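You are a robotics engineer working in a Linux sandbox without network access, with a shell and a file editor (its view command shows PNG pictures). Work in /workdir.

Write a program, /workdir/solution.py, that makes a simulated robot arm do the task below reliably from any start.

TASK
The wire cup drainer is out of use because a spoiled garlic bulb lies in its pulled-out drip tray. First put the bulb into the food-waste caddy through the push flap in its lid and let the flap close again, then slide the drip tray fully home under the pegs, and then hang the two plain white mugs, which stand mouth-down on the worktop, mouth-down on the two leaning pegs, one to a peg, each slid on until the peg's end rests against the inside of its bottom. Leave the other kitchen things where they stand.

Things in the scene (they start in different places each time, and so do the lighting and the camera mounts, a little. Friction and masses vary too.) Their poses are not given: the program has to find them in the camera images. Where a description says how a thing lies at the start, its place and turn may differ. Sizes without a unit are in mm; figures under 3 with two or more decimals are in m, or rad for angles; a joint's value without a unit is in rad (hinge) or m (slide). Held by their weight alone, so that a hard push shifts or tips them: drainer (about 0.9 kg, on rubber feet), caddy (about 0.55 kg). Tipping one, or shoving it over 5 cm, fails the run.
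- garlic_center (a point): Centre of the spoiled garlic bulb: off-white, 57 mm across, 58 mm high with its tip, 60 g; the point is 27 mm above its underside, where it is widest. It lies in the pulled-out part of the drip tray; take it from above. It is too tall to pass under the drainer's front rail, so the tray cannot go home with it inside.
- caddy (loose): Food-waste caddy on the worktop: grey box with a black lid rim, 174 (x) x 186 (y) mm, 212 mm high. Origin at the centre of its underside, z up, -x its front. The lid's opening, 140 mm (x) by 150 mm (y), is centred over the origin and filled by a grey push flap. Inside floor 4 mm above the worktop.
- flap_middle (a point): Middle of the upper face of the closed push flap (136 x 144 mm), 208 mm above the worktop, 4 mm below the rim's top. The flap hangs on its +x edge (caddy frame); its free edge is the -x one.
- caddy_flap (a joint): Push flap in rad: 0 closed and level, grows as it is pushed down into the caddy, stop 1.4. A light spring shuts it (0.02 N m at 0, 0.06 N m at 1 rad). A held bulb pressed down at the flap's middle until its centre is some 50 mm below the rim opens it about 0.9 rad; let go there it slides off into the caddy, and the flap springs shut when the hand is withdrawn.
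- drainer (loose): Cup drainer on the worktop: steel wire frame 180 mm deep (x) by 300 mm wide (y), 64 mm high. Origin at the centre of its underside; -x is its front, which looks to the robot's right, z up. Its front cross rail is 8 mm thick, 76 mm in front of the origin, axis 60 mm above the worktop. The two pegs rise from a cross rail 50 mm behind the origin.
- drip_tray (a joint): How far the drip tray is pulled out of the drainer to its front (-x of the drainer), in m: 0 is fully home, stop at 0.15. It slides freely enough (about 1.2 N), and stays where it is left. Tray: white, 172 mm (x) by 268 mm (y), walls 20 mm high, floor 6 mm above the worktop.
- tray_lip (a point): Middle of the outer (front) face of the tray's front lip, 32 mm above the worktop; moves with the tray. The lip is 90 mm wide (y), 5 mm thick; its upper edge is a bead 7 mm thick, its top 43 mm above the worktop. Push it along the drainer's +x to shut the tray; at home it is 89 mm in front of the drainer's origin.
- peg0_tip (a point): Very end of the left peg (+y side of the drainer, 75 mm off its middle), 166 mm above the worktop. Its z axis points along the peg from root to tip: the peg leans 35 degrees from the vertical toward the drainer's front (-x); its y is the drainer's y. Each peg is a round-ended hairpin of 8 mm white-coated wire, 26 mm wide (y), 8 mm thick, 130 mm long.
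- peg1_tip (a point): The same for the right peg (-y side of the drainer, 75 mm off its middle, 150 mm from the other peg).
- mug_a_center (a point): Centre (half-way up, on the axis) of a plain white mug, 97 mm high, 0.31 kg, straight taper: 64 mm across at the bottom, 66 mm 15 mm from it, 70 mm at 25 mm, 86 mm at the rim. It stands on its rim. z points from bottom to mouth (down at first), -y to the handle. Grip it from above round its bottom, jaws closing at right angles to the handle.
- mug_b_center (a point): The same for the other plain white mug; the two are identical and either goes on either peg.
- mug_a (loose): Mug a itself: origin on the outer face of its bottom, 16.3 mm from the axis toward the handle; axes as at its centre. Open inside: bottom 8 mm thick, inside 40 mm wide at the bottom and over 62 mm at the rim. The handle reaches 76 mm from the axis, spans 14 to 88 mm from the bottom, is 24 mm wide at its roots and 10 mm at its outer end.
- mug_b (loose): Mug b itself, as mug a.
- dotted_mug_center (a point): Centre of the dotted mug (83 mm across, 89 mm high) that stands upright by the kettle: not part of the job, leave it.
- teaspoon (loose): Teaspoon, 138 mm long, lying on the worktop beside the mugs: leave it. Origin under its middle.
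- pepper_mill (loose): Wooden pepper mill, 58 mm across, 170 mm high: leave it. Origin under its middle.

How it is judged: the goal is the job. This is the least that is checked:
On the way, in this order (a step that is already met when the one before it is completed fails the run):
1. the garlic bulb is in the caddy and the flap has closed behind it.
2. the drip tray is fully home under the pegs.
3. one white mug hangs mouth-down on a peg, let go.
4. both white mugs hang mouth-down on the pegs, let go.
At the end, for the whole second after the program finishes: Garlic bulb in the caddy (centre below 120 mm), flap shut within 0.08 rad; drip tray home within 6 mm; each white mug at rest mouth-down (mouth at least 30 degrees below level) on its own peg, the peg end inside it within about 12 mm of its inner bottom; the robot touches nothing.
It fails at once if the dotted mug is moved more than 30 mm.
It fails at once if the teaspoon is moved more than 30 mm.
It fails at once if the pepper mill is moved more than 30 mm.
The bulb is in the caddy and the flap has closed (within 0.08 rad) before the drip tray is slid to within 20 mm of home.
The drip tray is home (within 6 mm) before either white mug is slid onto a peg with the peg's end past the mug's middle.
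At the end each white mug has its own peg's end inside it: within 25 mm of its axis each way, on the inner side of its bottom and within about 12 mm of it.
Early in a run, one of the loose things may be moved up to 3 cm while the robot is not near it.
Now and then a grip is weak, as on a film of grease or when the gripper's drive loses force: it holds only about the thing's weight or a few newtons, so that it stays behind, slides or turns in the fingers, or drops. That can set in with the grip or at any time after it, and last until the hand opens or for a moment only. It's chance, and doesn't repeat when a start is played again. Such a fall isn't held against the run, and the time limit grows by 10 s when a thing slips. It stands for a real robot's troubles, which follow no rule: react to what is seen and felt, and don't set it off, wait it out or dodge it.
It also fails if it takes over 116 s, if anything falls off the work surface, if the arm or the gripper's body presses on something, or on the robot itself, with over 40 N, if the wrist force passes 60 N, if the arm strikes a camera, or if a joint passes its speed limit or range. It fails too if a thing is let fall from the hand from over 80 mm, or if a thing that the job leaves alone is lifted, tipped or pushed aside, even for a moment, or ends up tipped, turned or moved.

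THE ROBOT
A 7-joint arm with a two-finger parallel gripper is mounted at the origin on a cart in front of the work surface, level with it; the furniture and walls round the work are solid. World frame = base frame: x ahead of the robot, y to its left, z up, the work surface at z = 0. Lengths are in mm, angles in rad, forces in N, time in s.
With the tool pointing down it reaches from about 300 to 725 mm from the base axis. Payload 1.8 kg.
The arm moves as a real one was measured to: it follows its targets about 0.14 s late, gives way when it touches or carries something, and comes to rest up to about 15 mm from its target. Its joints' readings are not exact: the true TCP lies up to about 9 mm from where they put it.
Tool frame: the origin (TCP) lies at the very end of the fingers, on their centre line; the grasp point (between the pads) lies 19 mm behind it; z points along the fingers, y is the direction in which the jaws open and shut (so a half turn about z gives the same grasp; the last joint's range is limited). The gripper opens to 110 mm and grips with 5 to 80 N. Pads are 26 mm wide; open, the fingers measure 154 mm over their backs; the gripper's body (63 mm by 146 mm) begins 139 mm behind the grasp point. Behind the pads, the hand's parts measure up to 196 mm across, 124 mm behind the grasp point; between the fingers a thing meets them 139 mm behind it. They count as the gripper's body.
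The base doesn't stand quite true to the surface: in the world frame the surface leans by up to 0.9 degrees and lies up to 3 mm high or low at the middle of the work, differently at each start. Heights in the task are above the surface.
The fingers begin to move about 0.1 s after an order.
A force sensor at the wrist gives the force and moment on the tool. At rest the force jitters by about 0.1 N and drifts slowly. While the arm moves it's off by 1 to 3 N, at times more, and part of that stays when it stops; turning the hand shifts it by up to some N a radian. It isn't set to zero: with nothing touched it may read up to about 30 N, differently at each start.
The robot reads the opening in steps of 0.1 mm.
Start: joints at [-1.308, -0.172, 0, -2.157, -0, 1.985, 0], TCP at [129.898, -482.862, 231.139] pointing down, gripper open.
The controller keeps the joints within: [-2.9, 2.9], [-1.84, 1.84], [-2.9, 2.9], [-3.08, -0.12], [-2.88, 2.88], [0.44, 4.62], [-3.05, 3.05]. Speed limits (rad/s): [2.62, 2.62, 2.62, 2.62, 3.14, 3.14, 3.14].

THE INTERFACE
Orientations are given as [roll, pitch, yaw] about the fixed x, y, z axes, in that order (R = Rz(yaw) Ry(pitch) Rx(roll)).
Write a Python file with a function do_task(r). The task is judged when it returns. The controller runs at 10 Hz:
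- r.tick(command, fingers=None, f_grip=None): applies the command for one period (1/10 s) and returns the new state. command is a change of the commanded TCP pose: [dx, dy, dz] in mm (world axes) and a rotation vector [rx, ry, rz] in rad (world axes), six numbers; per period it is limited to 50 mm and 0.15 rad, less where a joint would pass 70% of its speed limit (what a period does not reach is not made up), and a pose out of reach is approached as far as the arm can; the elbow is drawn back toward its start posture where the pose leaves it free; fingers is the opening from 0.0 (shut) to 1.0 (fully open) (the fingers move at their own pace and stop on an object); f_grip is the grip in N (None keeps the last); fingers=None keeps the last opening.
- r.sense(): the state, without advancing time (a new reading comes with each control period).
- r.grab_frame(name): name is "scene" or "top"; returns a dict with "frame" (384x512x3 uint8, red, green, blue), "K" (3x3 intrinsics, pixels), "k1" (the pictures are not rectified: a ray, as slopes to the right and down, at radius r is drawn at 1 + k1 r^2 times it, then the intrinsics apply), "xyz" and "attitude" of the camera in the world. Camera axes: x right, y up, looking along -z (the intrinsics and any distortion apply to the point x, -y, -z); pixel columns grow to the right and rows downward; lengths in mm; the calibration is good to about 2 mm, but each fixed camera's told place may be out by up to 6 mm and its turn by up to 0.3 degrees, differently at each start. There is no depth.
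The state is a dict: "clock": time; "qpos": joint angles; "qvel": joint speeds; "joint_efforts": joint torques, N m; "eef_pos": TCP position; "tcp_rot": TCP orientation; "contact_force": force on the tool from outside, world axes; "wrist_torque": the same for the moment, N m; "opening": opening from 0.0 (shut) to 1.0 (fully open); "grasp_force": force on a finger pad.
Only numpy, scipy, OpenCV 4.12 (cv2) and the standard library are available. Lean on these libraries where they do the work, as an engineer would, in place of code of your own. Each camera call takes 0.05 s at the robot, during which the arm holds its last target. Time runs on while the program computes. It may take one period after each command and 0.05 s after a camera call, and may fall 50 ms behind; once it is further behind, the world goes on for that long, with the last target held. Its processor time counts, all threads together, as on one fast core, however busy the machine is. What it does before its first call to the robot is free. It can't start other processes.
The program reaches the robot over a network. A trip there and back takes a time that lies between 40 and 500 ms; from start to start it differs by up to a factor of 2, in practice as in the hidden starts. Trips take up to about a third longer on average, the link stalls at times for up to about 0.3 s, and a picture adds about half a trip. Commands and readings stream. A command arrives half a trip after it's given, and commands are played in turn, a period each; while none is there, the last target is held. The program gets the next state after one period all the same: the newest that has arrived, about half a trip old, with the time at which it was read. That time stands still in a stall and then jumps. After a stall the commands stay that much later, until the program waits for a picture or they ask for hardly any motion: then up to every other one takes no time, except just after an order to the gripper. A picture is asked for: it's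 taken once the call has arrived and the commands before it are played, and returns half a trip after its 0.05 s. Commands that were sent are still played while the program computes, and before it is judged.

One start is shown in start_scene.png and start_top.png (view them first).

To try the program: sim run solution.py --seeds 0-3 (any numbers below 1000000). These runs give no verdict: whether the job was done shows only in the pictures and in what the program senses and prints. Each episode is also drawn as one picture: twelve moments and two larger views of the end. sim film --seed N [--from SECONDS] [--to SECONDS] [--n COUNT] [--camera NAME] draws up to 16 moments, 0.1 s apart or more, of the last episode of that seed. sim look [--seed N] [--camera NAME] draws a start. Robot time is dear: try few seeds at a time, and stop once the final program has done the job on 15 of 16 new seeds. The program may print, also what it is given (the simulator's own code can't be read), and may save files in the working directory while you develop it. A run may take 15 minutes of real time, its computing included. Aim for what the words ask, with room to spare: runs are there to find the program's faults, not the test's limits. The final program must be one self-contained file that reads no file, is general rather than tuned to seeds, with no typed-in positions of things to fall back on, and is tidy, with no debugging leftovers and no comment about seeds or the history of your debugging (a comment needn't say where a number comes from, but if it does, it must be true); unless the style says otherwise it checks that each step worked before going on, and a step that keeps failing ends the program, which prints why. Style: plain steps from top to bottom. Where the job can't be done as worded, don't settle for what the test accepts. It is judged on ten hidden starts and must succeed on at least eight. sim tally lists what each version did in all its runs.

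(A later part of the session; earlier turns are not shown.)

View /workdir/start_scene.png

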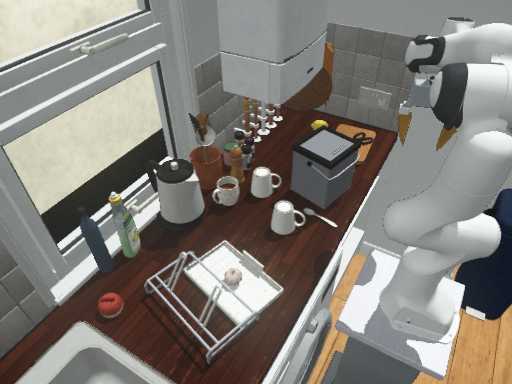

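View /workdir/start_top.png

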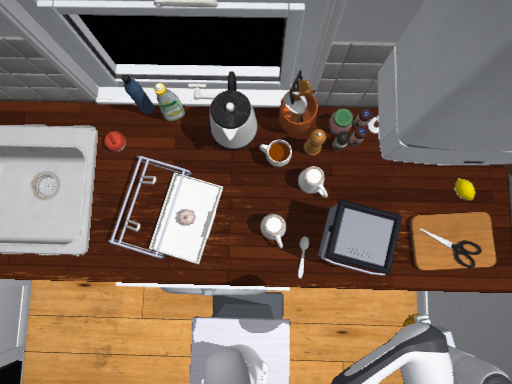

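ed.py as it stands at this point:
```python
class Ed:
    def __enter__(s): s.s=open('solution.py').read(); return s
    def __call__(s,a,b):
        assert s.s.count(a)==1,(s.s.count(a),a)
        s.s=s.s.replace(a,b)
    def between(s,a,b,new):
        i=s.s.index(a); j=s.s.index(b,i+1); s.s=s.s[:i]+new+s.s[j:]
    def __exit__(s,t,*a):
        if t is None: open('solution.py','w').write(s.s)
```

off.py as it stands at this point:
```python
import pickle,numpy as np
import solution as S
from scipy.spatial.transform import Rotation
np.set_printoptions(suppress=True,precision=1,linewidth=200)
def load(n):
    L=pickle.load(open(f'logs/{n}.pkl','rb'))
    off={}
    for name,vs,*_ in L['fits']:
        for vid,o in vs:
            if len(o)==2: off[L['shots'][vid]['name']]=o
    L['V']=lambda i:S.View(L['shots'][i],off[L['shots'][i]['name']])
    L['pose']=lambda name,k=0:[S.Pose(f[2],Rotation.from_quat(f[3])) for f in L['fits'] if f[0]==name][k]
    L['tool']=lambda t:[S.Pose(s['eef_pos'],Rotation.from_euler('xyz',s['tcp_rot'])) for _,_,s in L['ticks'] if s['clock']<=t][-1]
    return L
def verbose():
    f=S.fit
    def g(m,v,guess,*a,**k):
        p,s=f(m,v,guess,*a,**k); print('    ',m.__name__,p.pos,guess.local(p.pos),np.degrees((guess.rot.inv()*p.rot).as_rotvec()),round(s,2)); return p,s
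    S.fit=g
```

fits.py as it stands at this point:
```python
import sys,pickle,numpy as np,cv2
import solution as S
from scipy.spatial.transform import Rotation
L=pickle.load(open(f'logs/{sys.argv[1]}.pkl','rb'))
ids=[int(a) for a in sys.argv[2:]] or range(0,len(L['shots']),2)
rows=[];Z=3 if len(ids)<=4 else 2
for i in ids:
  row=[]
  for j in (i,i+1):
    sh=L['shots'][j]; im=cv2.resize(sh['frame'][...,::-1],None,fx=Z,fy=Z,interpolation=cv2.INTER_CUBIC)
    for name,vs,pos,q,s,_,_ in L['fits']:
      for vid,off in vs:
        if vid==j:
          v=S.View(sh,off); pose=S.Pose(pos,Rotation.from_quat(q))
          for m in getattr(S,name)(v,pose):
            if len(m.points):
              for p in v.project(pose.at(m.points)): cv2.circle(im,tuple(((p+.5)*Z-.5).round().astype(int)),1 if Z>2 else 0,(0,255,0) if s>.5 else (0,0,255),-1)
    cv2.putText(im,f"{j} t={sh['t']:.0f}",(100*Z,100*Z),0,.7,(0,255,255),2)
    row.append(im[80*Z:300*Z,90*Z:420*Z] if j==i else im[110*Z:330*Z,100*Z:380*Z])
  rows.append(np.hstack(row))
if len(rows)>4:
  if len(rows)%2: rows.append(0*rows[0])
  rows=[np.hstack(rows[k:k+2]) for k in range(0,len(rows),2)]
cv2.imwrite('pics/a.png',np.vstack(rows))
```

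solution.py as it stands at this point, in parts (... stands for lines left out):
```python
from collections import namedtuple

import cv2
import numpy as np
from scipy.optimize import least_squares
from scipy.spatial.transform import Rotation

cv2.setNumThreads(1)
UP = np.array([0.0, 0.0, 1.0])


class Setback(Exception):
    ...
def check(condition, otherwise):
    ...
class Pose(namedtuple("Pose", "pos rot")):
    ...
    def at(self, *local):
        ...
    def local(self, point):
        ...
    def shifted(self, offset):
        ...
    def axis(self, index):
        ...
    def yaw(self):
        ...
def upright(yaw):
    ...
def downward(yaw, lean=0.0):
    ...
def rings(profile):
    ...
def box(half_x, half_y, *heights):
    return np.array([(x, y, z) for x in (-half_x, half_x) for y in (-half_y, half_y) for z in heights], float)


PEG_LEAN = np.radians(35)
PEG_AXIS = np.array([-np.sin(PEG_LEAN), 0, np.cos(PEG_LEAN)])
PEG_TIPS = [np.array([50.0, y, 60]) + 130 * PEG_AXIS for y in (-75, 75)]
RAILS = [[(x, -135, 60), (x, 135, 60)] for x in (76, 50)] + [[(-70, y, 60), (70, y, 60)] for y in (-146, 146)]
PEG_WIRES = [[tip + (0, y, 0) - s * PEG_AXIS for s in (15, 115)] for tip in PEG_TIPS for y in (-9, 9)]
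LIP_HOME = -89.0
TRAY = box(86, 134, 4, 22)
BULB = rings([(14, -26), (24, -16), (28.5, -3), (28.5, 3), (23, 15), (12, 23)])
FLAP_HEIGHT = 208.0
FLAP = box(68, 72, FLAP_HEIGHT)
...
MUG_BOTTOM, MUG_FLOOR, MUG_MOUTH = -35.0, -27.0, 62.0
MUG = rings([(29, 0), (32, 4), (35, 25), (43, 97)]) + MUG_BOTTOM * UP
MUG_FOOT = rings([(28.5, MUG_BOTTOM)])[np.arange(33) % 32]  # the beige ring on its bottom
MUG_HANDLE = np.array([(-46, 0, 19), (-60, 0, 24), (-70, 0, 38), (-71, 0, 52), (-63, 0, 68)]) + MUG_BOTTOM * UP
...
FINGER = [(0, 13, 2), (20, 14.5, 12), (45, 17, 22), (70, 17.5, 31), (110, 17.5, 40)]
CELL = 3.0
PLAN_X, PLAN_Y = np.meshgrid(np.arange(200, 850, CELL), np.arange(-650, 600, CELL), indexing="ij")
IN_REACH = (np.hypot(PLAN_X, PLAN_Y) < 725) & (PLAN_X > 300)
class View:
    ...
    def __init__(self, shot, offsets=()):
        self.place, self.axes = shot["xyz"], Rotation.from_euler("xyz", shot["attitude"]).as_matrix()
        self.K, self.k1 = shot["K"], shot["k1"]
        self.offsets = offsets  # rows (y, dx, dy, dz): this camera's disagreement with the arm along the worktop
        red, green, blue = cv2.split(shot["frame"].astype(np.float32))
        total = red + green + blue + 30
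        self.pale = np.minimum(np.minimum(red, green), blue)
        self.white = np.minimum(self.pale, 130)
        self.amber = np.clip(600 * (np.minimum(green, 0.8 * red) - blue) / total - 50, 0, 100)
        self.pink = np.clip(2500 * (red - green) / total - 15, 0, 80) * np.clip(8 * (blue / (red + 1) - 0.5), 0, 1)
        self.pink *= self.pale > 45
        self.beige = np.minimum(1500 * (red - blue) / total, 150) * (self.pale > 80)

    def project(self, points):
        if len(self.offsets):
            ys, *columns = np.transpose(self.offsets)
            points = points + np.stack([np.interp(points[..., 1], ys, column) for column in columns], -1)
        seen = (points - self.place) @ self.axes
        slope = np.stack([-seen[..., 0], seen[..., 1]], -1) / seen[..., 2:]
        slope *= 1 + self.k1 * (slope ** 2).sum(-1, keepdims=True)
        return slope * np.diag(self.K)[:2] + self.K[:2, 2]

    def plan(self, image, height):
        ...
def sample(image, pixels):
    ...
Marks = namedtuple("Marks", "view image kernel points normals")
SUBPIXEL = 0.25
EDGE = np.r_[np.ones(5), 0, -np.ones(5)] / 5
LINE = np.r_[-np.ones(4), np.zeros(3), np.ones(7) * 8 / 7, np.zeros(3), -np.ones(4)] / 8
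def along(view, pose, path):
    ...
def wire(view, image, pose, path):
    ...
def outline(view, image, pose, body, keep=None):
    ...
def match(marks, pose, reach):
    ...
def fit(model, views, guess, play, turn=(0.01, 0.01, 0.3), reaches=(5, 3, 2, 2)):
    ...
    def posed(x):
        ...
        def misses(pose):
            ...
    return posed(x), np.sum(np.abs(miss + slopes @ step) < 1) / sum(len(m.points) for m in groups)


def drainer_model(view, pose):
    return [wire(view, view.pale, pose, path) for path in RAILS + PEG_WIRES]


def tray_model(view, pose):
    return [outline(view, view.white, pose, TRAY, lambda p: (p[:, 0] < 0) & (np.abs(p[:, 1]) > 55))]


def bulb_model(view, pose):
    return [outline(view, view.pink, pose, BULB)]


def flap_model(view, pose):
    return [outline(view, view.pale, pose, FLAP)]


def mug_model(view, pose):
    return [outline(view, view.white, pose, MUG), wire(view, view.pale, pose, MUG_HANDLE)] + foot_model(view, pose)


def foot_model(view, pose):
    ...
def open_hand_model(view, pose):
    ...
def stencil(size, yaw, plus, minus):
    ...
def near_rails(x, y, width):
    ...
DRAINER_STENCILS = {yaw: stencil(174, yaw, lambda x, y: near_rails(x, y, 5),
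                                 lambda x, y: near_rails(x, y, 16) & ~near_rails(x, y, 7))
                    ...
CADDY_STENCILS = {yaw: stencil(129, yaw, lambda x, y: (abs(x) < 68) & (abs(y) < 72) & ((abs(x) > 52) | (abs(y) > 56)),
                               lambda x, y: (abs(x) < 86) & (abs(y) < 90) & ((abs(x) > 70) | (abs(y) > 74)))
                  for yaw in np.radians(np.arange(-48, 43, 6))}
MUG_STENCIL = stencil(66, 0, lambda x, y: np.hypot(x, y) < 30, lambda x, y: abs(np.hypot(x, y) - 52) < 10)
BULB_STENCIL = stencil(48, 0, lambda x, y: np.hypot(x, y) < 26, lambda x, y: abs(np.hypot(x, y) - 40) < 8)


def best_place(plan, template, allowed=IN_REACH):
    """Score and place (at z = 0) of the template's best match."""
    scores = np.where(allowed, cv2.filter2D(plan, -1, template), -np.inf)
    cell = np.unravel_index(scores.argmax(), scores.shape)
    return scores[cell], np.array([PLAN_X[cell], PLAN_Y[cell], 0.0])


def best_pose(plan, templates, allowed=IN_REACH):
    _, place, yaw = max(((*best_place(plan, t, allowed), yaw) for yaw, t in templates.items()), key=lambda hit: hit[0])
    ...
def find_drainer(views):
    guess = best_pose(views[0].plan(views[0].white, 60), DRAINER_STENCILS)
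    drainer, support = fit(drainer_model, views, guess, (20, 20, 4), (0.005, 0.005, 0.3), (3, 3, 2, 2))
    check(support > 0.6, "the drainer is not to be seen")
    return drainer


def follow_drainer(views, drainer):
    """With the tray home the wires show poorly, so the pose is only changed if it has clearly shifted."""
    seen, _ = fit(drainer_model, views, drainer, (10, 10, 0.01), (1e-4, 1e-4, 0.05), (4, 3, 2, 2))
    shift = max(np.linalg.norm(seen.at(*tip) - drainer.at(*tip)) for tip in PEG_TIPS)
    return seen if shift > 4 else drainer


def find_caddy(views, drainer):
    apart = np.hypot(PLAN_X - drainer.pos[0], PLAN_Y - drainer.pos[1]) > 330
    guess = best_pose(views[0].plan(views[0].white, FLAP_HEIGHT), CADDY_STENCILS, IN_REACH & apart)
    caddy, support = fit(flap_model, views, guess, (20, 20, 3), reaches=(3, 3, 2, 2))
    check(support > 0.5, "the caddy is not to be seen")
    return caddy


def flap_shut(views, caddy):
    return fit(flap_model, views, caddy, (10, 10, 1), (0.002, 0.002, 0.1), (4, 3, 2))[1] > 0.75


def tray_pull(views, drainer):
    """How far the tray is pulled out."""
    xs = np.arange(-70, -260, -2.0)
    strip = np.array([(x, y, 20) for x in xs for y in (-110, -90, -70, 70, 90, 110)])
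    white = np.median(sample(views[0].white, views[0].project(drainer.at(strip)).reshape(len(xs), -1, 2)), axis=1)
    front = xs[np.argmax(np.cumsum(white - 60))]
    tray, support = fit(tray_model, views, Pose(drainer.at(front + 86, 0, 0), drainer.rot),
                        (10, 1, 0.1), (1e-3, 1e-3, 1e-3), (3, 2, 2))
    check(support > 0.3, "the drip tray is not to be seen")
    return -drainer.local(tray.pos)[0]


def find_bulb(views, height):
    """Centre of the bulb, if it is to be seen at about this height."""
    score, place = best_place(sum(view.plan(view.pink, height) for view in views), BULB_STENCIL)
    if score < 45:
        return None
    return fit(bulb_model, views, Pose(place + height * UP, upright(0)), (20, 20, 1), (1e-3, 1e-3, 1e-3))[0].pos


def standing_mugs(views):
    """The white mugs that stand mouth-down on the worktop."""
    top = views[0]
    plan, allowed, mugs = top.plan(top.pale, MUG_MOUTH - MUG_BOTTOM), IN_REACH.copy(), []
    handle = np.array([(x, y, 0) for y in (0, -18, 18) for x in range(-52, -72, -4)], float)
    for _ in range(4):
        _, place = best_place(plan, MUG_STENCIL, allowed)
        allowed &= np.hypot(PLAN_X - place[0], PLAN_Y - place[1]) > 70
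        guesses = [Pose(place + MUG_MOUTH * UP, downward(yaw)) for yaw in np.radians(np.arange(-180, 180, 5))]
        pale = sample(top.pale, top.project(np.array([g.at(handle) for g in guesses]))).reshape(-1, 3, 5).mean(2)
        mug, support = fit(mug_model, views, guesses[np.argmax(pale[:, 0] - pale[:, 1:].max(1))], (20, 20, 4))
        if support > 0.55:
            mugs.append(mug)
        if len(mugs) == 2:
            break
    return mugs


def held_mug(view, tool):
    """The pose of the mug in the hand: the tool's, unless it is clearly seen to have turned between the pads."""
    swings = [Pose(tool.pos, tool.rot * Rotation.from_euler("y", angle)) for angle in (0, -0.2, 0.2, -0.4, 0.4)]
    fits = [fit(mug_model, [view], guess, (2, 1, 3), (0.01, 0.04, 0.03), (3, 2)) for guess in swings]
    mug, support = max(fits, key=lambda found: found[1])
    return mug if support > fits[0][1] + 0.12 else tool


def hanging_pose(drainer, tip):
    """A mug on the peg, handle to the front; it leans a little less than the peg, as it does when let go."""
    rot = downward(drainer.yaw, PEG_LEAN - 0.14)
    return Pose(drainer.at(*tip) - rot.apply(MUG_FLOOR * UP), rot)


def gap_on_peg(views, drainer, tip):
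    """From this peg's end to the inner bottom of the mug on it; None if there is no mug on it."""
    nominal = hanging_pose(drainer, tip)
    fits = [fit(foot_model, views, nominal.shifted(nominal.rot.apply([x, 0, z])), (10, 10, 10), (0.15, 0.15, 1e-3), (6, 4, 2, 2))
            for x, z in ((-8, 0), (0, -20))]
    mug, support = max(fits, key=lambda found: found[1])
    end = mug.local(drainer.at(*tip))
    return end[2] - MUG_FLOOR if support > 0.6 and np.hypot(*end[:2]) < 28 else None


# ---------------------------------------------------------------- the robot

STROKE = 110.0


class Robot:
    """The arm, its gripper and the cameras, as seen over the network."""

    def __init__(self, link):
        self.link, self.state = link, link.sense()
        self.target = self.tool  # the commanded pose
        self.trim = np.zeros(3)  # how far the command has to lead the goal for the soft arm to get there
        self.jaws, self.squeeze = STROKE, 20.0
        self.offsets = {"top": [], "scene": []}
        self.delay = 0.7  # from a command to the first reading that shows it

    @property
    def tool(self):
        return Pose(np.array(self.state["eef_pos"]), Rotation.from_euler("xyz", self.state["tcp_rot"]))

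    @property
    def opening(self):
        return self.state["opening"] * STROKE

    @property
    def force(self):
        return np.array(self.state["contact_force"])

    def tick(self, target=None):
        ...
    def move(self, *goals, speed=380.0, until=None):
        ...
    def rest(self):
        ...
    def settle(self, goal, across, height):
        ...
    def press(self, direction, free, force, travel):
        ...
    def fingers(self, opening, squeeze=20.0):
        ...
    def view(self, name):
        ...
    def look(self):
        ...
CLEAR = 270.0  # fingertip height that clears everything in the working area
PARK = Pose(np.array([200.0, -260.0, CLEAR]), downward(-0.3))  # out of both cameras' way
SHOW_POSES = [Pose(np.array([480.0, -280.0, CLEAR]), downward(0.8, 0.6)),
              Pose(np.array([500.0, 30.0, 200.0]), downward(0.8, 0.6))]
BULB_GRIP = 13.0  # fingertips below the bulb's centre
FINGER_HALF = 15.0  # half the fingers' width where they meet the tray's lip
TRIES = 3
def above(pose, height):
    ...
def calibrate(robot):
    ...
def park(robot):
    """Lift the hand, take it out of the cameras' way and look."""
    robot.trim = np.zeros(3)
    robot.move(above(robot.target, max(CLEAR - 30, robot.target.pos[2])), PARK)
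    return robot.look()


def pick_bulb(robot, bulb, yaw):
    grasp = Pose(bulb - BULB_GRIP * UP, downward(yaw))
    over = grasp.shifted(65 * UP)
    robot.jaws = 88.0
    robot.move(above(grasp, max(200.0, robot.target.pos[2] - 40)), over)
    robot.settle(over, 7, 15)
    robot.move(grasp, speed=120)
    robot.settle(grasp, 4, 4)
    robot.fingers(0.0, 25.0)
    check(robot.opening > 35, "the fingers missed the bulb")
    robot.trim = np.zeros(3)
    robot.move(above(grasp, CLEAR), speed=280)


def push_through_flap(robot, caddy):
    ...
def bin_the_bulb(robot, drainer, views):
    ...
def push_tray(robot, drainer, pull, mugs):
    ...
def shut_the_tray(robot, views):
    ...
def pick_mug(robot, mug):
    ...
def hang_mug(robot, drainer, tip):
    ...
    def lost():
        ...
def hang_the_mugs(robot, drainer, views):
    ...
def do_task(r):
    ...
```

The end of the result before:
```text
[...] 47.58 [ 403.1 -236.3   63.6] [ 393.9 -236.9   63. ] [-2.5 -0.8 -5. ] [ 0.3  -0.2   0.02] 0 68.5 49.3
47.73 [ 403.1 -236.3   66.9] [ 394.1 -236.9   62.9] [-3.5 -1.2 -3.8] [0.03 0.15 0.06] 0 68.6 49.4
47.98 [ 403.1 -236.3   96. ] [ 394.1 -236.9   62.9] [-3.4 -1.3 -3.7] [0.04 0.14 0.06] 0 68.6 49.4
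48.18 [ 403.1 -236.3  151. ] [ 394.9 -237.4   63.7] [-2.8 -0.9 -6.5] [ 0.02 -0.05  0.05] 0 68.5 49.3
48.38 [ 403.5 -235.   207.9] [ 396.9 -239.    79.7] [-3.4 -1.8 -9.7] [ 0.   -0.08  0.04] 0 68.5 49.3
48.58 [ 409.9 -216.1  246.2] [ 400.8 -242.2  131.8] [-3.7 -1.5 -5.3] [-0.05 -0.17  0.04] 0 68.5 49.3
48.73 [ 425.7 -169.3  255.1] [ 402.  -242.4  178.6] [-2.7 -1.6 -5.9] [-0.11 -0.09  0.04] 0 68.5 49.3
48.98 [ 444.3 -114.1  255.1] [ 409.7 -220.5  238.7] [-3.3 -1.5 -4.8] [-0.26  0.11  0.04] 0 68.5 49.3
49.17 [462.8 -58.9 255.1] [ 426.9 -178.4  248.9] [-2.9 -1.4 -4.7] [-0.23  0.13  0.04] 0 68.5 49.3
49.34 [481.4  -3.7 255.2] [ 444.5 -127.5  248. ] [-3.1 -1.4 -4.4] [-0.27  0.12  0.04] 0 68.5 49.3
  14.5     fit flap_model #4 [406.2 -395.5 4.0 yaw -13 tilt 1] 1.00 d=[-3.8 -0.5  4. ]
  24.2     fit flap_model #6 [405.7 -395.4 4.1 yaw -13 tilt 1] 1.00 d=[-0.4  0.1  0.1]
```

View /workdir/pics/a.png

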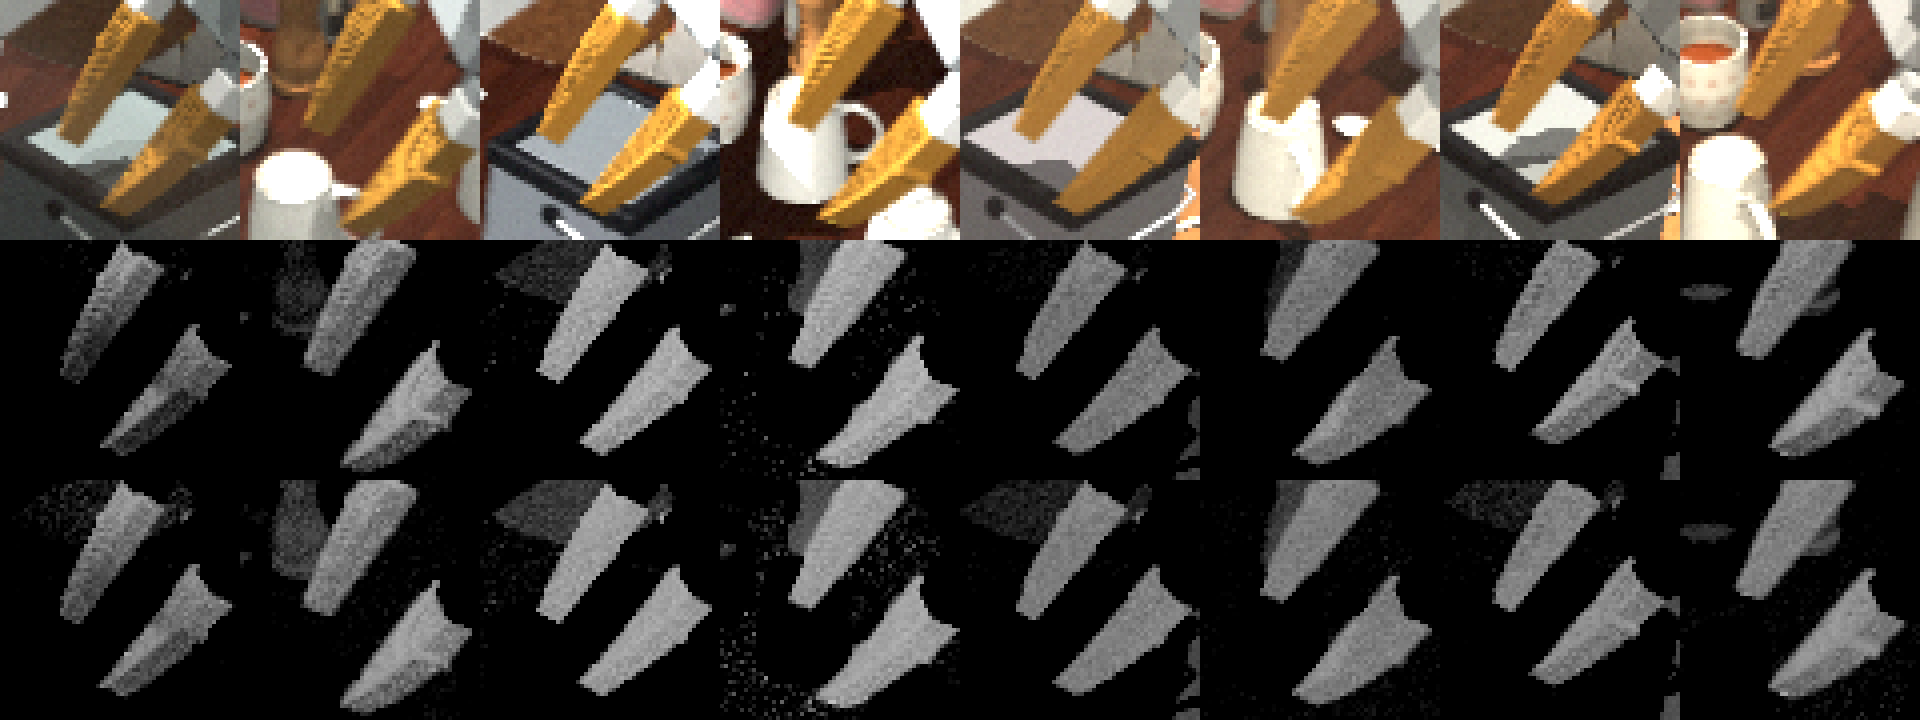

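```bash
cd /workdir; python3 - <<'E'
from ed import Ed
with Ed() as e:
    e.between("        total = red + green","    def project",'''        total = red + green + blue + 30
        self.pale = np.minimum(np.minimum(red, green), blue)
        self.white = np.minimum(self.pale, 130)
        self.grey = blue / (red + 1)
        self.amber = np.clip(250 * (np.minimum(green, 0.8 * red) - blue) / (red + 6) - 45, 0, 45)
        self.wood = np.minimum(green - blue, 50) * (green > 0.5 * red)
        self.pink = np.clip(2500 * (red - green) / total - 15, 0, 80) * np.clip(8 * self.grey - 4, 0, 1)
        self.pink *= np.clip((self.pale - 70) / 25, 0, 1)
        self.beige = np.minimum(1500 * (red - blue) / total, 150) * (self.pale > 80)

''')
    e.between("def tray_model","def bulb_model",'''def tray_model(view, pose):
    """The tray's front edge, beside the lip."""
    return [outline(view, view.white, pose, TRAY, lambda p: (p[:, 0] < -85) & (abs(abs(p[:, 1]) - 90) < 35))]


def shut_drainer_model(view, pose):
    """What still stands out against the worktop when the white tray is under the wires."""
    return [wire(view, view.pale, pose, path) for path in SIDE_RAILS] + tray_model(view, pose)


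''')
    e("RAILS = [[(x, -135, 60), (x, 135, 60)] for x in (76, 50)] + [[(-70, y, 60), (70, y, 60)] for y in (-146, 146)]",
      "REAR_RAILS = [[(x, -135, 60), (x, 135, 60)] for x in (76, 50)]\nSIDE_RAILS = [[(-70, y, 60), (70, y, 60)] for y in (-146, 146)]")
    e("in RAILS + PEG_WIRES","in REAR_RAILS + SIDE_RAILS + PEG_WIRES")
    e("\n\n\ndef best_place",'''
DOTTED_STENCIL = stencil(48, 0, lambda x, y: abs(np.hypot(x, y) - 39) < 3, lambda x, y: np.hypot(x, y) < 28)
MILL_STENCIL = stencil(48, 0, lambda x, y: np.hypot(x, y) < 22, lambda x, y: abs(np.hypot(x, y) - 40) < 8)


def best_place''')
    e.between("def follow_drainer","def find_caddy",'''def follow_drainer(views, drainer):
    """The pose of the drainer with its tray home, changed only if it has clearly shifted."""
    seen, support = fit(shut_drainer_model, views[:1], drainer, (10, 10, 0.01), (1e-4, 1e-4, 0.05), (4, 3, 2, 2))
    shift = max(np.linalg.norm(seen.at(*tip) - drainer.at(*tip)) for tip in PEG_TIPS)
    return seen if shift > 5 and support > 0.7 else drainer


''')
    e.between("def tray_pull","def standing_mugs",'''def tray_pull(views, drainer):
    """How far the tray is pulled out."""
    top, xs = views[0], np.arange(-70, -260, -2.0)
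    strips = np.array([[(x, y, 15) for y in (-110, -90, -70, 70, 90, 110)] for x in xs])
    grey = np.median(sample(top.grey, top.project(drainer.at(strips.reshape(-1, 3))).reshape(len(xs), -1, 2)), axis=1)
    front = xs[np.argmax(np.cumsum(grey - 0.75))]
    tray, support = fit(tray_model, [top], Pose(drainer.at(front + 86, 0, 0), drainer.rot),
                        (10, 0.1, 0.1), (1e-3, 1e-3, 1e-3), (3, 2, 2))
    check(support > 0.4, "the drip tray is not to be seen")
    return -drainer.local(tray.pos)[0]


def find_bulb(views, height):
    """Centre of the bulb, if it is to be seen at about this height."""
    score, place = best_place(sum(view.plan(view.pink, height) for view in views), BULB_STENCIL)
    if score < 45:
        return None
    return fit(bulb_model, views, Pose(place + height * UP, upright(0)), (20, 20, 1), (1e-3, 1e-3, 1e-3))[0].pos


''')
    e.between("def held_mug","def hanging_pose",'''def swing_in_hand(view, mug, jaw_axis):
    """The turn between the pads that the held mug clearly shows against its expected pose."""
    guesses = [Pose(mug.pos, Rotation.from_rotvec(angle * jaw_axis) * mug.rot) for angle in (0, -0.2, 0.2, -0.4, 0.4)]
    fits = [fit(mug_model, [view], guess, (2, 1, 3), (0.01, 0.04, 0.03), (3, 2)) for guess in guesses]
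    seen, support = max(fits, key=lambda found: found[1])
    return (seen.rot * mug.rot.inv()).as_rotvec() @ jaw_axis if support > fits[0][1] + 0.15 else 0.0


''')
    e("# ---------------------------------------------------------------- the robot\n",'''# ---------------------------------------------------------------- room for the hand
# Obstacles are upright cylinders, one to a row: x, y, height of the top, radius.

def cylinders(pose, radius, *path):
    """Cylinders at most 10 mm apart whose tops follow a path given in the frame `pose`."""
    legs = [np.linspace(a, b, int(np.linalg.norm(np.subtract(b, a)) / 10) + 2) for a, b in zip(path, path[1:])]
    tops = pose.at(np.vstack(legs))
    return np.c_[tops, np.full(len(tops), radius)]


def fence(pose, radius, half_x, half_y, top):
    x, y = half_x - radius, half_y - radius
    return cylinders(pose, radius, (x, y, top), (-x, y, top), (-x, -y, top), (x, -y, top), (x, y, top))


def drainer_obstacles(drainer, pull):
    lip_x = LIP_HOME - pull + 3
    return np.vstack([fence(drainer, 4, 80, 150, 64), fence(Pose(drainer.at(-pull, 0, 0), drainer.rot), 2, 86, 134, 22),
                      cylinders(drainer, 4, (lip_x, -45, 43), (lip_x, 45, 43)),
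                      *(cylinders(drainer, 13, tip, tip - 130 * PEG_AXIS) for tip in PEG_TIPS)])


def mug_obstacles(mugs):
    parts = [part for mug in mugs for part in (cylinders(mug, 41, (0, 0, MUG_BOTTOM), (0, 0, MUG_BOTTOM)),
                                               cylinders(mug, 10, (-45, 0, -21), (-66, 0, -10)))]
    return np.vstack([np.empty((0, 4)), *parts])


def kitchen_obstacles(views, caddy):
    """The caddy, the dotted mug and the pepper mill."""
    top, nearby = views[0], (np.hypot(PLAN_X, PLAN_Y) < 780) & (PLAN_X > 300)
    _, dotted = best_place(top.plan(top.white - 2 * top.wood, 89), DOTTED_STENCIL, nearby)
    nearby &= np.hypot(PLAN_X - dotted[0], PLAN_Y - dotted[1]) > 55
    _, mill = best_place(np.minimum(*(view.plan(view.wood, 140) for view in views)), MILL_STENCIL, nearby)
    return np.vstack([fence(caddy, 12, 87, 93, 212), fence(caddy, 45, 87, 93, 212),
                      [*dotted[:2], 89, 42], [*mill[:2], 170, 29]])


def room(tool, opening, obstacles):
    """The least gap between the obstacles and a hand that comes straight down to `tool`."""
    sections = [(back, half, opening / 2 + thick) for back, half, thick in FINGER + [(143, 17.5, 43)]]
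    sections += [(158, 32, 73), (230, 32, 73)]  # the gripper's body
    back, half, wide = (np.interp(np.arange(0, 230, 6), [s[0] for s in sections], column) for column in zip(*sections))
    hand = tool.at(np.vstack([np.c_[x * half, y * wide, -back] for x in (-1, 0, 1) for y in (-1, 1)]))
    gaps = cdist(hand[:, :2], obstacles[:, :2]) - obstacles[:, 3]
    return np.maximum(gaps, hand[:, 2:] - obstacles[:, 2]).min()


def roomiest(tools, opening, obstacles):
    """The first of the tool poses that has ample room, or else the one with the most."""
    return max(tools, key=lambda tool: min(room(tool, opening, obstacles), 12.0))


# ---------------------------------------------------------------- the robot
''')
    e("from scipy.spatial.transform","from scipy.spatial.distance import cdist\nfrom scipy.spatial.transform")
    e('''    @property
    def force(self):''','''    @property
    def holding(self):
        return self.jaws == 0 and self.opening > 35

    @property
    def force(self):''')
    e.s=e.s[:e.s.index("def pick_bulb")]+'''def pick(robot, grasp, opening, squeeze, widths):
    """Come straight down on a thing with the fingers open, grip it, and check that it has the right width."""
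    over = grasp.shifted(60 * UP)
    robot.jaws = opening
    robot.move(above(grasp, robot.target.pos[2]), over)
    robot.settle(over, 6, 15)
    robot.move(grasp, speed=120)
    robot.settle(grasp, 3.5, 4)
    robot.fingers(0.0, squeeze)
    robot.trim = np.zeros(3)
    if not widths[0] < robot.opening < widths[1]:
        robot.fingers(opening)
        raise Setback("the fingers did not close on the thing")


def pick_bulb(robot, bulb, yaw, obstacles):
    turns = np.radians([0, -20, 20, -40, 40, -60, 60, -90])
    grasp = roomiest([Pose(bulb - BULB_GRIP * UP, downward(yaw + turn)) for turn in turns], 86.0, obstacles)
    pick(robot, grasp, 86.0, 25.0, (40, 66))
    robot.move(above(grasp, CLEAR), speed=280)


def push_through_flap(robot, caddy):
    """Press the flap open with the fingers and what they hold, and let go. The hand leans away from the wall."""
    rot = downward(caddy.yaw, 0.15)
    over, inside = (Pose(caddy.at(0, 0, FLAP_HEIGHT + rise) + rot.apply(BULB_GRIP * UP), rot) for rise in (45, -52))
    robot.move(above(over, CLEAR), over)
    robot.settle(over, 4, 15)
    robot.move(inside, speed=100)
    robot.settle(inside, 5, 5)
    robot.fingers(min(robot.opening + 16, 72))
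    robot.move(above(over, CLEAR - 20), speed=150)


def bin_the_bulb(robot, first_views, views):
    """Step 1. Returns the caddy's pose and the views that show its flap shut and the bulb gone."""
    drainer = find_drainer(first_views)
    obstacles = drainer_obstacles(drainer, tray_pull(first_views, drainer))
    height = drainer.pos[2] + 33
    bulb = find_bulb(views, height)
    check(bulb is not None, "the bulb is not to be seen")
    for _ in range(TRIES):
        reached_flap = False
        try:
            if not robot.holding:
                pick_bulb(robot, bulb, drainer.yaw, obstacles)
                views = robot.look()
            check(robot.holding, "the bulb slipped from the fingers")
            push_through_flap(robot, find_caddy(views, drainer))
            reached_flap = True
        except Setback as setback:
            print("Setback:", setback)
        views = park(robot)
        drainer = find_drainer(views)
        caddy, bulb = find_caddy(views, drainer), find_bulb(views, height)
        if bulb is None and not robot.holding:
            check(reached_flap, "the bulb is lost")
            check(flap_shut(views, caddy), "the flap has not shut")
            return drainer, caddy, views
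        obstacles = np.vstack([drainer_obstacles(drainer, tray_pull(views, drainer)),
                               kitchen_obstacles(views, caddy), mug_obstacles(standing_mugs(views))])
    raise Setback("the bulb would not go into the caddy")


def push_tray(robot, drainer, pull, obstacles):
    """Push the lip with the side of the shut fingers until the tray's stop is felt."""
    rot, inward = downward(drainer.yaw), drainer.axis(0)
    start = roomiest([Pose(drainer.at(LIP_HOME - pull - FINGER_HALF - 10, y, 26), rot) for y in (0, -15, 15, -30, 30)],
                     0.0, obstacles)
    over, home = start.shifted(38 * UP), start.shifted((pull + 10) * inward)
    robot.jaws = 0.0
    robot.move(above(start, CLEAR - 30), over)
    robot.settle(over, 4, 15)
    robot.move(start, speed=100)
    robot.settle(start, 7, 5)
    free = robot.force
    robot.move(home.shifted(7 * inward), speed=80, until=lambda: np.linalg.norm(robot.force - free) > 10)
    robot.rest()
    stopped = robot.press(inward, free, 3.5, 22)
    robot.move(robot.tool.shifted(-25 * inward), speed=120)
    check(stopped, "the tray's stop was not felt")


def shut_the_tray(robot, drainer, views):
    """Step 2. Returns the views that show the tray home."""
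    for _ in range(TRIES):
        try:
            mugs = standing_mugs(views)
            check(mugs, "no white mug stands on the worktop")
            push_tray(robot, drainer, tray_pull(views, drainer), mug_obstacles(mugs))
        except Setback as setback:
            print("Setback:", setback)
        views = park(robot)
        if tray_pull(views, drainer) < 4.5:
            return views
    raise Setback("the tray would not go home")


def pick_mug(robot, mug, obstacles):
    """Grip a mug round its bottom; in a tight spot the hand twists and leans. Returns the tool's turn on the mug."""
    mug = Pose(mug.pos, downward(mug.yaw))
    grips = [Rotation.from_euler("yz", [lean, twist]) for lean in (0, -0.15, 0.15, -0.3, 0.3)
             for twist in (0, -0.2, 0.2, -0.4, 0.4, -0.6, 0.6)]
    grasp = roomiest([Pose(mug.pos, mug.rot * grip) for grip in grips], 92.0, obstacles)
    pick(robot, grasp, 92.0, 50.0, (58, 80))
    return mug.rot.inv() * grasp.rot


def hang_mug(robot, drainer, tip, grip, width):
    """Carry the held mug to the peg, slide it on until its bottom is felt, and let go.

    `grip` is the tool's turn on the mug and `width` the opening at which it was gripped.
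    """
    hung = hanging_pose(drainer, tip)
    onto, stroke = hung.axis(2), MUG_MOUTH - MUG_FLOOR + 30
    ready = Pose(hung.pos - stroke * onto, hung.rot * grip)
    robot.move(above(robot.target, CLEAR), ready.shifted(10 * UP - 60 * drainer.axis(0)), ready,
               speed=300, until=lambda: not robot.holding)
    check(robot.holding, "the mug slipped from the fingers")
    robot.settle(ready, 5, 8)
    view = robot.view("scene")
    check(robot.holding, "the mug slipped from the fingers")

    # A mug that has slid down its taper shows in the opening, one that has turned in the picture.
    slid = np.interp(width - robot.opening, [0, 2.2, 6.2, 8.2], [0, 10, 20, 35])
    expected = Pose(robot.tool.pos + slid * onto, robot.tool.rot * grip.inv())
    swing = swing_in_hand(view, expected, robot.tool.axis(1))
    if swing or slid > 8:
        ready = Pose(ready.pos - slid * onto, ready.rot * Rotation.from_euler("y", -swing))
        robot.move(ready, speed=100)
        robot.settle(ready, 5, 8)

    seated, free = ready.shifted(stroke * onto), robot.force
    robot.move(seated.shifted(3 * onto), speed=70, until=lambda: np.linalg.norm(robot.force - free) > 10)
    robot.rest()
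    robot.press(onto, free, 3.0, 24)
    if robot.holding and (seated.pos - robot.tool.pos) @ onto > 25:
        robot.move(ready, speed=100)
        raise Setback("the mug did not slide onto the peg")
    robot.fingers(100.0)
    robot.move(seated.shifted(-70 * onto), speed=150)


def hang_the_mugs(robot, drainer, caddy, views):
    """Steps 3 and 4."""
    kitchen = kitchen_obstacles(views, caddy)
    for tip in PEG_TIPS:
        for _ in range(TRIES):
            if not robot.holding:
                drainer = follow_drainer(views, drainer)
                mugs = sorted(standing_mugs(views), key=lambda mug: mug.pos[0])
                check(mugs, "no white mug stands mouth-down on the worktop")
            try:
                if not robot.holding:
                    grip = pick_mug(robot, mugs[0], np.vstack([kitchen, mug_obstacles(mugs[1:])]))
                    width = robot.opening
                hang_mug(robot, drainer, tip, grip, width)
            except Setback as setback:
                print("Setback:", setback)
            if not robot.holding:
                views = park(robot)
                if gap_on_peg(views, drainer, tip) is not None:
                    break
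        else:
            raise Setback("a mug would not go onto its peg")
    for tip in PEG_TIPS:
        gap = gap_on_peg(views, drainer, tip)
        check(gap is not None and gap < 8, "a mug does not rest on its peg's end")


def do_task(r):
    robot = Robot(r)
    try:
        first_views, views = calibrate(robot)
        drainer, caddy, views = bin_the_bulb(robot, first_views, views)
        views = shut_the_tray(robot, drainer, views)
        hang_the_mugs(robot, drainer, caddy, views)
        print("Done: bulb in the caddy, tray home, both mugs on the pegs.")
    except Setback as setback:
        print("Stopped:", setback)
'''
E
sed -i 's/held_mug/swing_in_hand roomiest/' tail.py
cat > replay.py <<'E'
from off import *
import glob,cv2,time,sys
T=[]
names=[f[5:-4] for f in sorted(glob.glob('logs/*.pkl'))]
for n in names:
    L=load(n); off={'top':[],'scene':[]}; sup=[]
    for i in range(4):
        sh=L['shots'][i]; t=L['tool'](L['shots'][i//2*2]['t'])
        p,s=S.fit(S.open_hand_model,[S.View(sh)],t,(6,6,6),(.005,)*3,(7,5,3,2,2)); off[sh['name']].append(np.r_[t.pos[1],p.pos-t.pos]); sup.append(s)
    V=lambda i:[S.View(L['shots'][j],off[L['shots'][j]['name']]) for j in (i,i+1)]
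    dr=S.find_drainer(V(0)); p0=S.tray_pull(V(0),dr); v=V(6); dr=S.find_drainer(v); c=S.find_caddy(v,dr); ms=S.standing_mugs(v)
    sc=lambda v:S.best_place(sum(x.plan(x.pink,35) for x in v),S.BULB_STENCIL)[0]
    b=S.find_bulb(V(2),dr.pos[2]+33); b2=S.fit(S.bulb_model,V(0),S.Pose(b,S.upright(0)),(20,20,20),(1e-3,)*3)[0].pos
    line=f"{n} hand {np.round(sup,2).tolist()} z dr {dr.pos[2]:.0f} mugs {[round(m.pos[2]-62) for m in ms]} cad {c.pos[2]:.0f} | bulb {sc(V(2)):.0f}/{sc(v):.0f} d {b2-b} pull {p0:.0f} {S.tray_pull(v,dr):.0f} home"
    tops=[i for i,s in enumerate(L['shots']) if s['name']=='top' and i>=8]
    if n!='391.167':
      for i in tops:
        w=V(i); p,s=S.fit(S.shut_drainer_model,w[:1],dr,(10,10,.01),(1e-4,1e-4,.05),(4,3,2,2))
        try: line+=f" {S.tray_pull(w,dr):.1f}({max(np.linalg.norm(p.at(*t)-dr.at(*t)) for t in S.PEG_TIPS):.0f},{s:.2f})"
        except S.Setback: line+=' X'
    print(line)
    K=S.kitchen_obstacles(v,c); im=cv2.resize(L['shots'][6]['frame'][...,::-1],None,fx=2,fy=2)
    for o in K[-2:]:
        for p in v[0].project(S.rings([(o[3],o[2])])+(o[0],o[1],0)): cv2.circle(im,tuple((p*2+.5).round().astype(int)),1,(0,255,0),-1)
    T.append(im[200:560,440:800])
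    out=[]
    for k,m in enumerate(ms):
        ob=np.vstack([K,S.mug_obstacles(ms[:k]+ms[k+1:])]); m=S.Pose(m.pos,S.downward(m.yaw))
        grips=[Rotation.from_euler('yz',[l,t]) for l in (0,-.15,.15,-.3,.3) for t in (0,-.2,.2,-.4,.4,-.6,.6)]
        g=S.roomiest([S.Pose(m.pos,m.rot*x) for x in grips],92,ob); out.append(f"{S.room(m,92,ob):.0f}->{S.room(g,92,ob):.0f} {(m.rot.inv()*g.rot).as_euler('yzx')[:2].round(2).tolist()}")
    print('      room',out,'bulb',round(S.room(S.Pose(b-13*S.UP,S.downward(dr.yaw)),86,S.drainer_obstacles(dr,p0))))
while len(T)%5: T.append(0*T[0])
cv2.imwrite('pics/a.png',np.vstack([np.hstack(T[i:i+5]) for i in range(0,len(T),5)]))
E
python3 replay.py
```

View /workdir/pics/a.png

```text
344.946 hand [0.97, 0.96, 0.83, 0.88] z dr 2 mugs [5, 4] cad 6 | bulb 128/13 d [ 1.6  0.8 -8.6] pull 115 115 home 0.1(1,1.00) 0.2(1,1.00) 0.4(1,1.00)
      room ['26->26 [0.0, 0.0]', '30->30 [0.0, 0.0]'] bulb 6
347.363 hand [0.9, 0.89, 0.93, 0.85] z dr -0 mugs [-1, 0] cad 2 | bulb 142/20 d [ 1.4  0.2 -6.7] pull 118 118 home -0.7(1,1.00) -0.9(1,1.00) -0.8(1,1.00)
      room ['73->73 [0.0, 0.0]', '15->15 [0.0, 0.0]'] bulb 28
355.223 hand [0.97, 0.89, 1.0, 0.73] z dr 7 mugs [0, -1] cad -3 | bulb 111/32 d [  1.2   1.8 -13.6] pull 133 133 home -0.3(1,1.00) -0.3(1,1.00) -0.5(1,1.00)
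      room ['49->49 [0.0, 0.0]', '40->40 [0.0, 0.0]'] bulb 20
357.996 hand [1.0, 0.98, 0.97, 0.92] z dr 2 mugs [-4, 0] cad -3 | bulb 98/20 d [  1.    1.5 -10.5] pull 117 117 home
      room ['-11->12 [-0.3, -0.6]', '29->29 [0.0, 0.0]'] bulb 34
360.606 hand [1.0, 0.98, 0.97, 0.92] z dr 9 mugs [-2, -1] cad -4 | bulb 136/22 d [  1.7   0.6 -12. ] pull 132 132 home 0.2(0,1.00) 0.3(0,1.00) 0.3(1,1.00)
      room ['59->59 [0.0, 0.0]', '23->23 [0.0, 0.0]'] bulb 45
361.290 hand [0.89, 0.87, 1.0, 0.96] z dr 6 mugs [2, 1] cad 0 | bulb 125/42 d [ 1.1 -0.3 -6.3] pull 139 139 home 0.2(1,1.00) 0.1(1,1.00) 0.0(1,1.00)
      room ['83->83 [0.0, 0.0]', '72->72 [-0.0, 0.0]'] bulb 37
367.163 hand [0.92, 1.0, 0.79, 0.98] z dr -1 mugs [1, -2] cad 4 | bulb 121/16 d [ 0.9  0.4 -4.8] pull 132 132 home -0.6(3,1.00) -0.7(2,1.00) -0.4(2,1.00) -0.2(2,1.00)
      room ['-27->17 [-0.15, -0.6]', '-0->22 [-0.0, -0.4]'] bulb 32
369.439 hand [0.87, 0.76, 0.94, 0.94] z dr 9 mugs [1, -4] cad -7 | bulb 125/13 d [  0.2   0.5 -12.4] pull 120 120 home -0.2(1,1.00) -2.4(2,1.00) -3.9(4,1.00) -3.8(4,1.00) -3.8(4,1.00)
      room ['50->50 [0.0, 0.0]', '28->28 [0.0, 0.0]'] bulb 14
378.287 hand [1.0, 0.83, 1.0, 0.92] z dr 8 mugs [1, 3] cad 4 | bulb 117/25 d [ 0.4 -0.3 -4.8] pull 141 141 home -0.1(1,1.00) -0.2(1,1.00) -0.9(1,1.00)
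      room ['21->21 [0.0, 0.0]', '-7->19 [0.0, -0.6]'] bulb 30
382.416 hand [0.87, 0.83, 1.0, 0.98] z dr 5 mugs [1, 1] cad 2 | bulb 134/35 d [ 0.8 -0.3 -4.3] pull 129 129 home 1.3(2,1.00) 1.4(1,1.00) 1.4(1,1.00)
      room ['83->83 [0.0, 0.0]', '56->56 [0.0, 0.0]'] bulb 43
391.167 hand [1.0, 0.93, 0.89, 0.9] z dr 8 mugs [3, 1] cad 2 | bulb 114/11 d [ 1.4 -1.9 -7.9] pull 125 125 home
      room ['21->21 [0.0, 0.0]', '37->37 [0.0, 0.0]'] bulb 39
393.051 hand [0.95, 0.89, 1.0, 0.96] z dr 2 mugs [3, 0] cad 5 | bulb 103/21 d [ 1.2  0.4 -7.9] pull 119 119 home 1.4(2,1.00) 1.5(2,1.00) 1.5(2,1.00)
      room ['84->84 [0.0, 0.0]', '45->45 [0.0, 0.0]'] bulb 10
old0 hand [0.92, 0.96, 0.94, 0.98] z dr 8 mugs [2, 1] cad 1 | bulb 134/15 d [ 0.9  0.9 -8.6] pull 140 140 home 2.0(2,1.00) X 2.0(2,1.00) 2.3(4,0.77)
      room ['61->61 [0.0, 0.0]', '19->19 [0.0, 0.0]'] bulb 29
```

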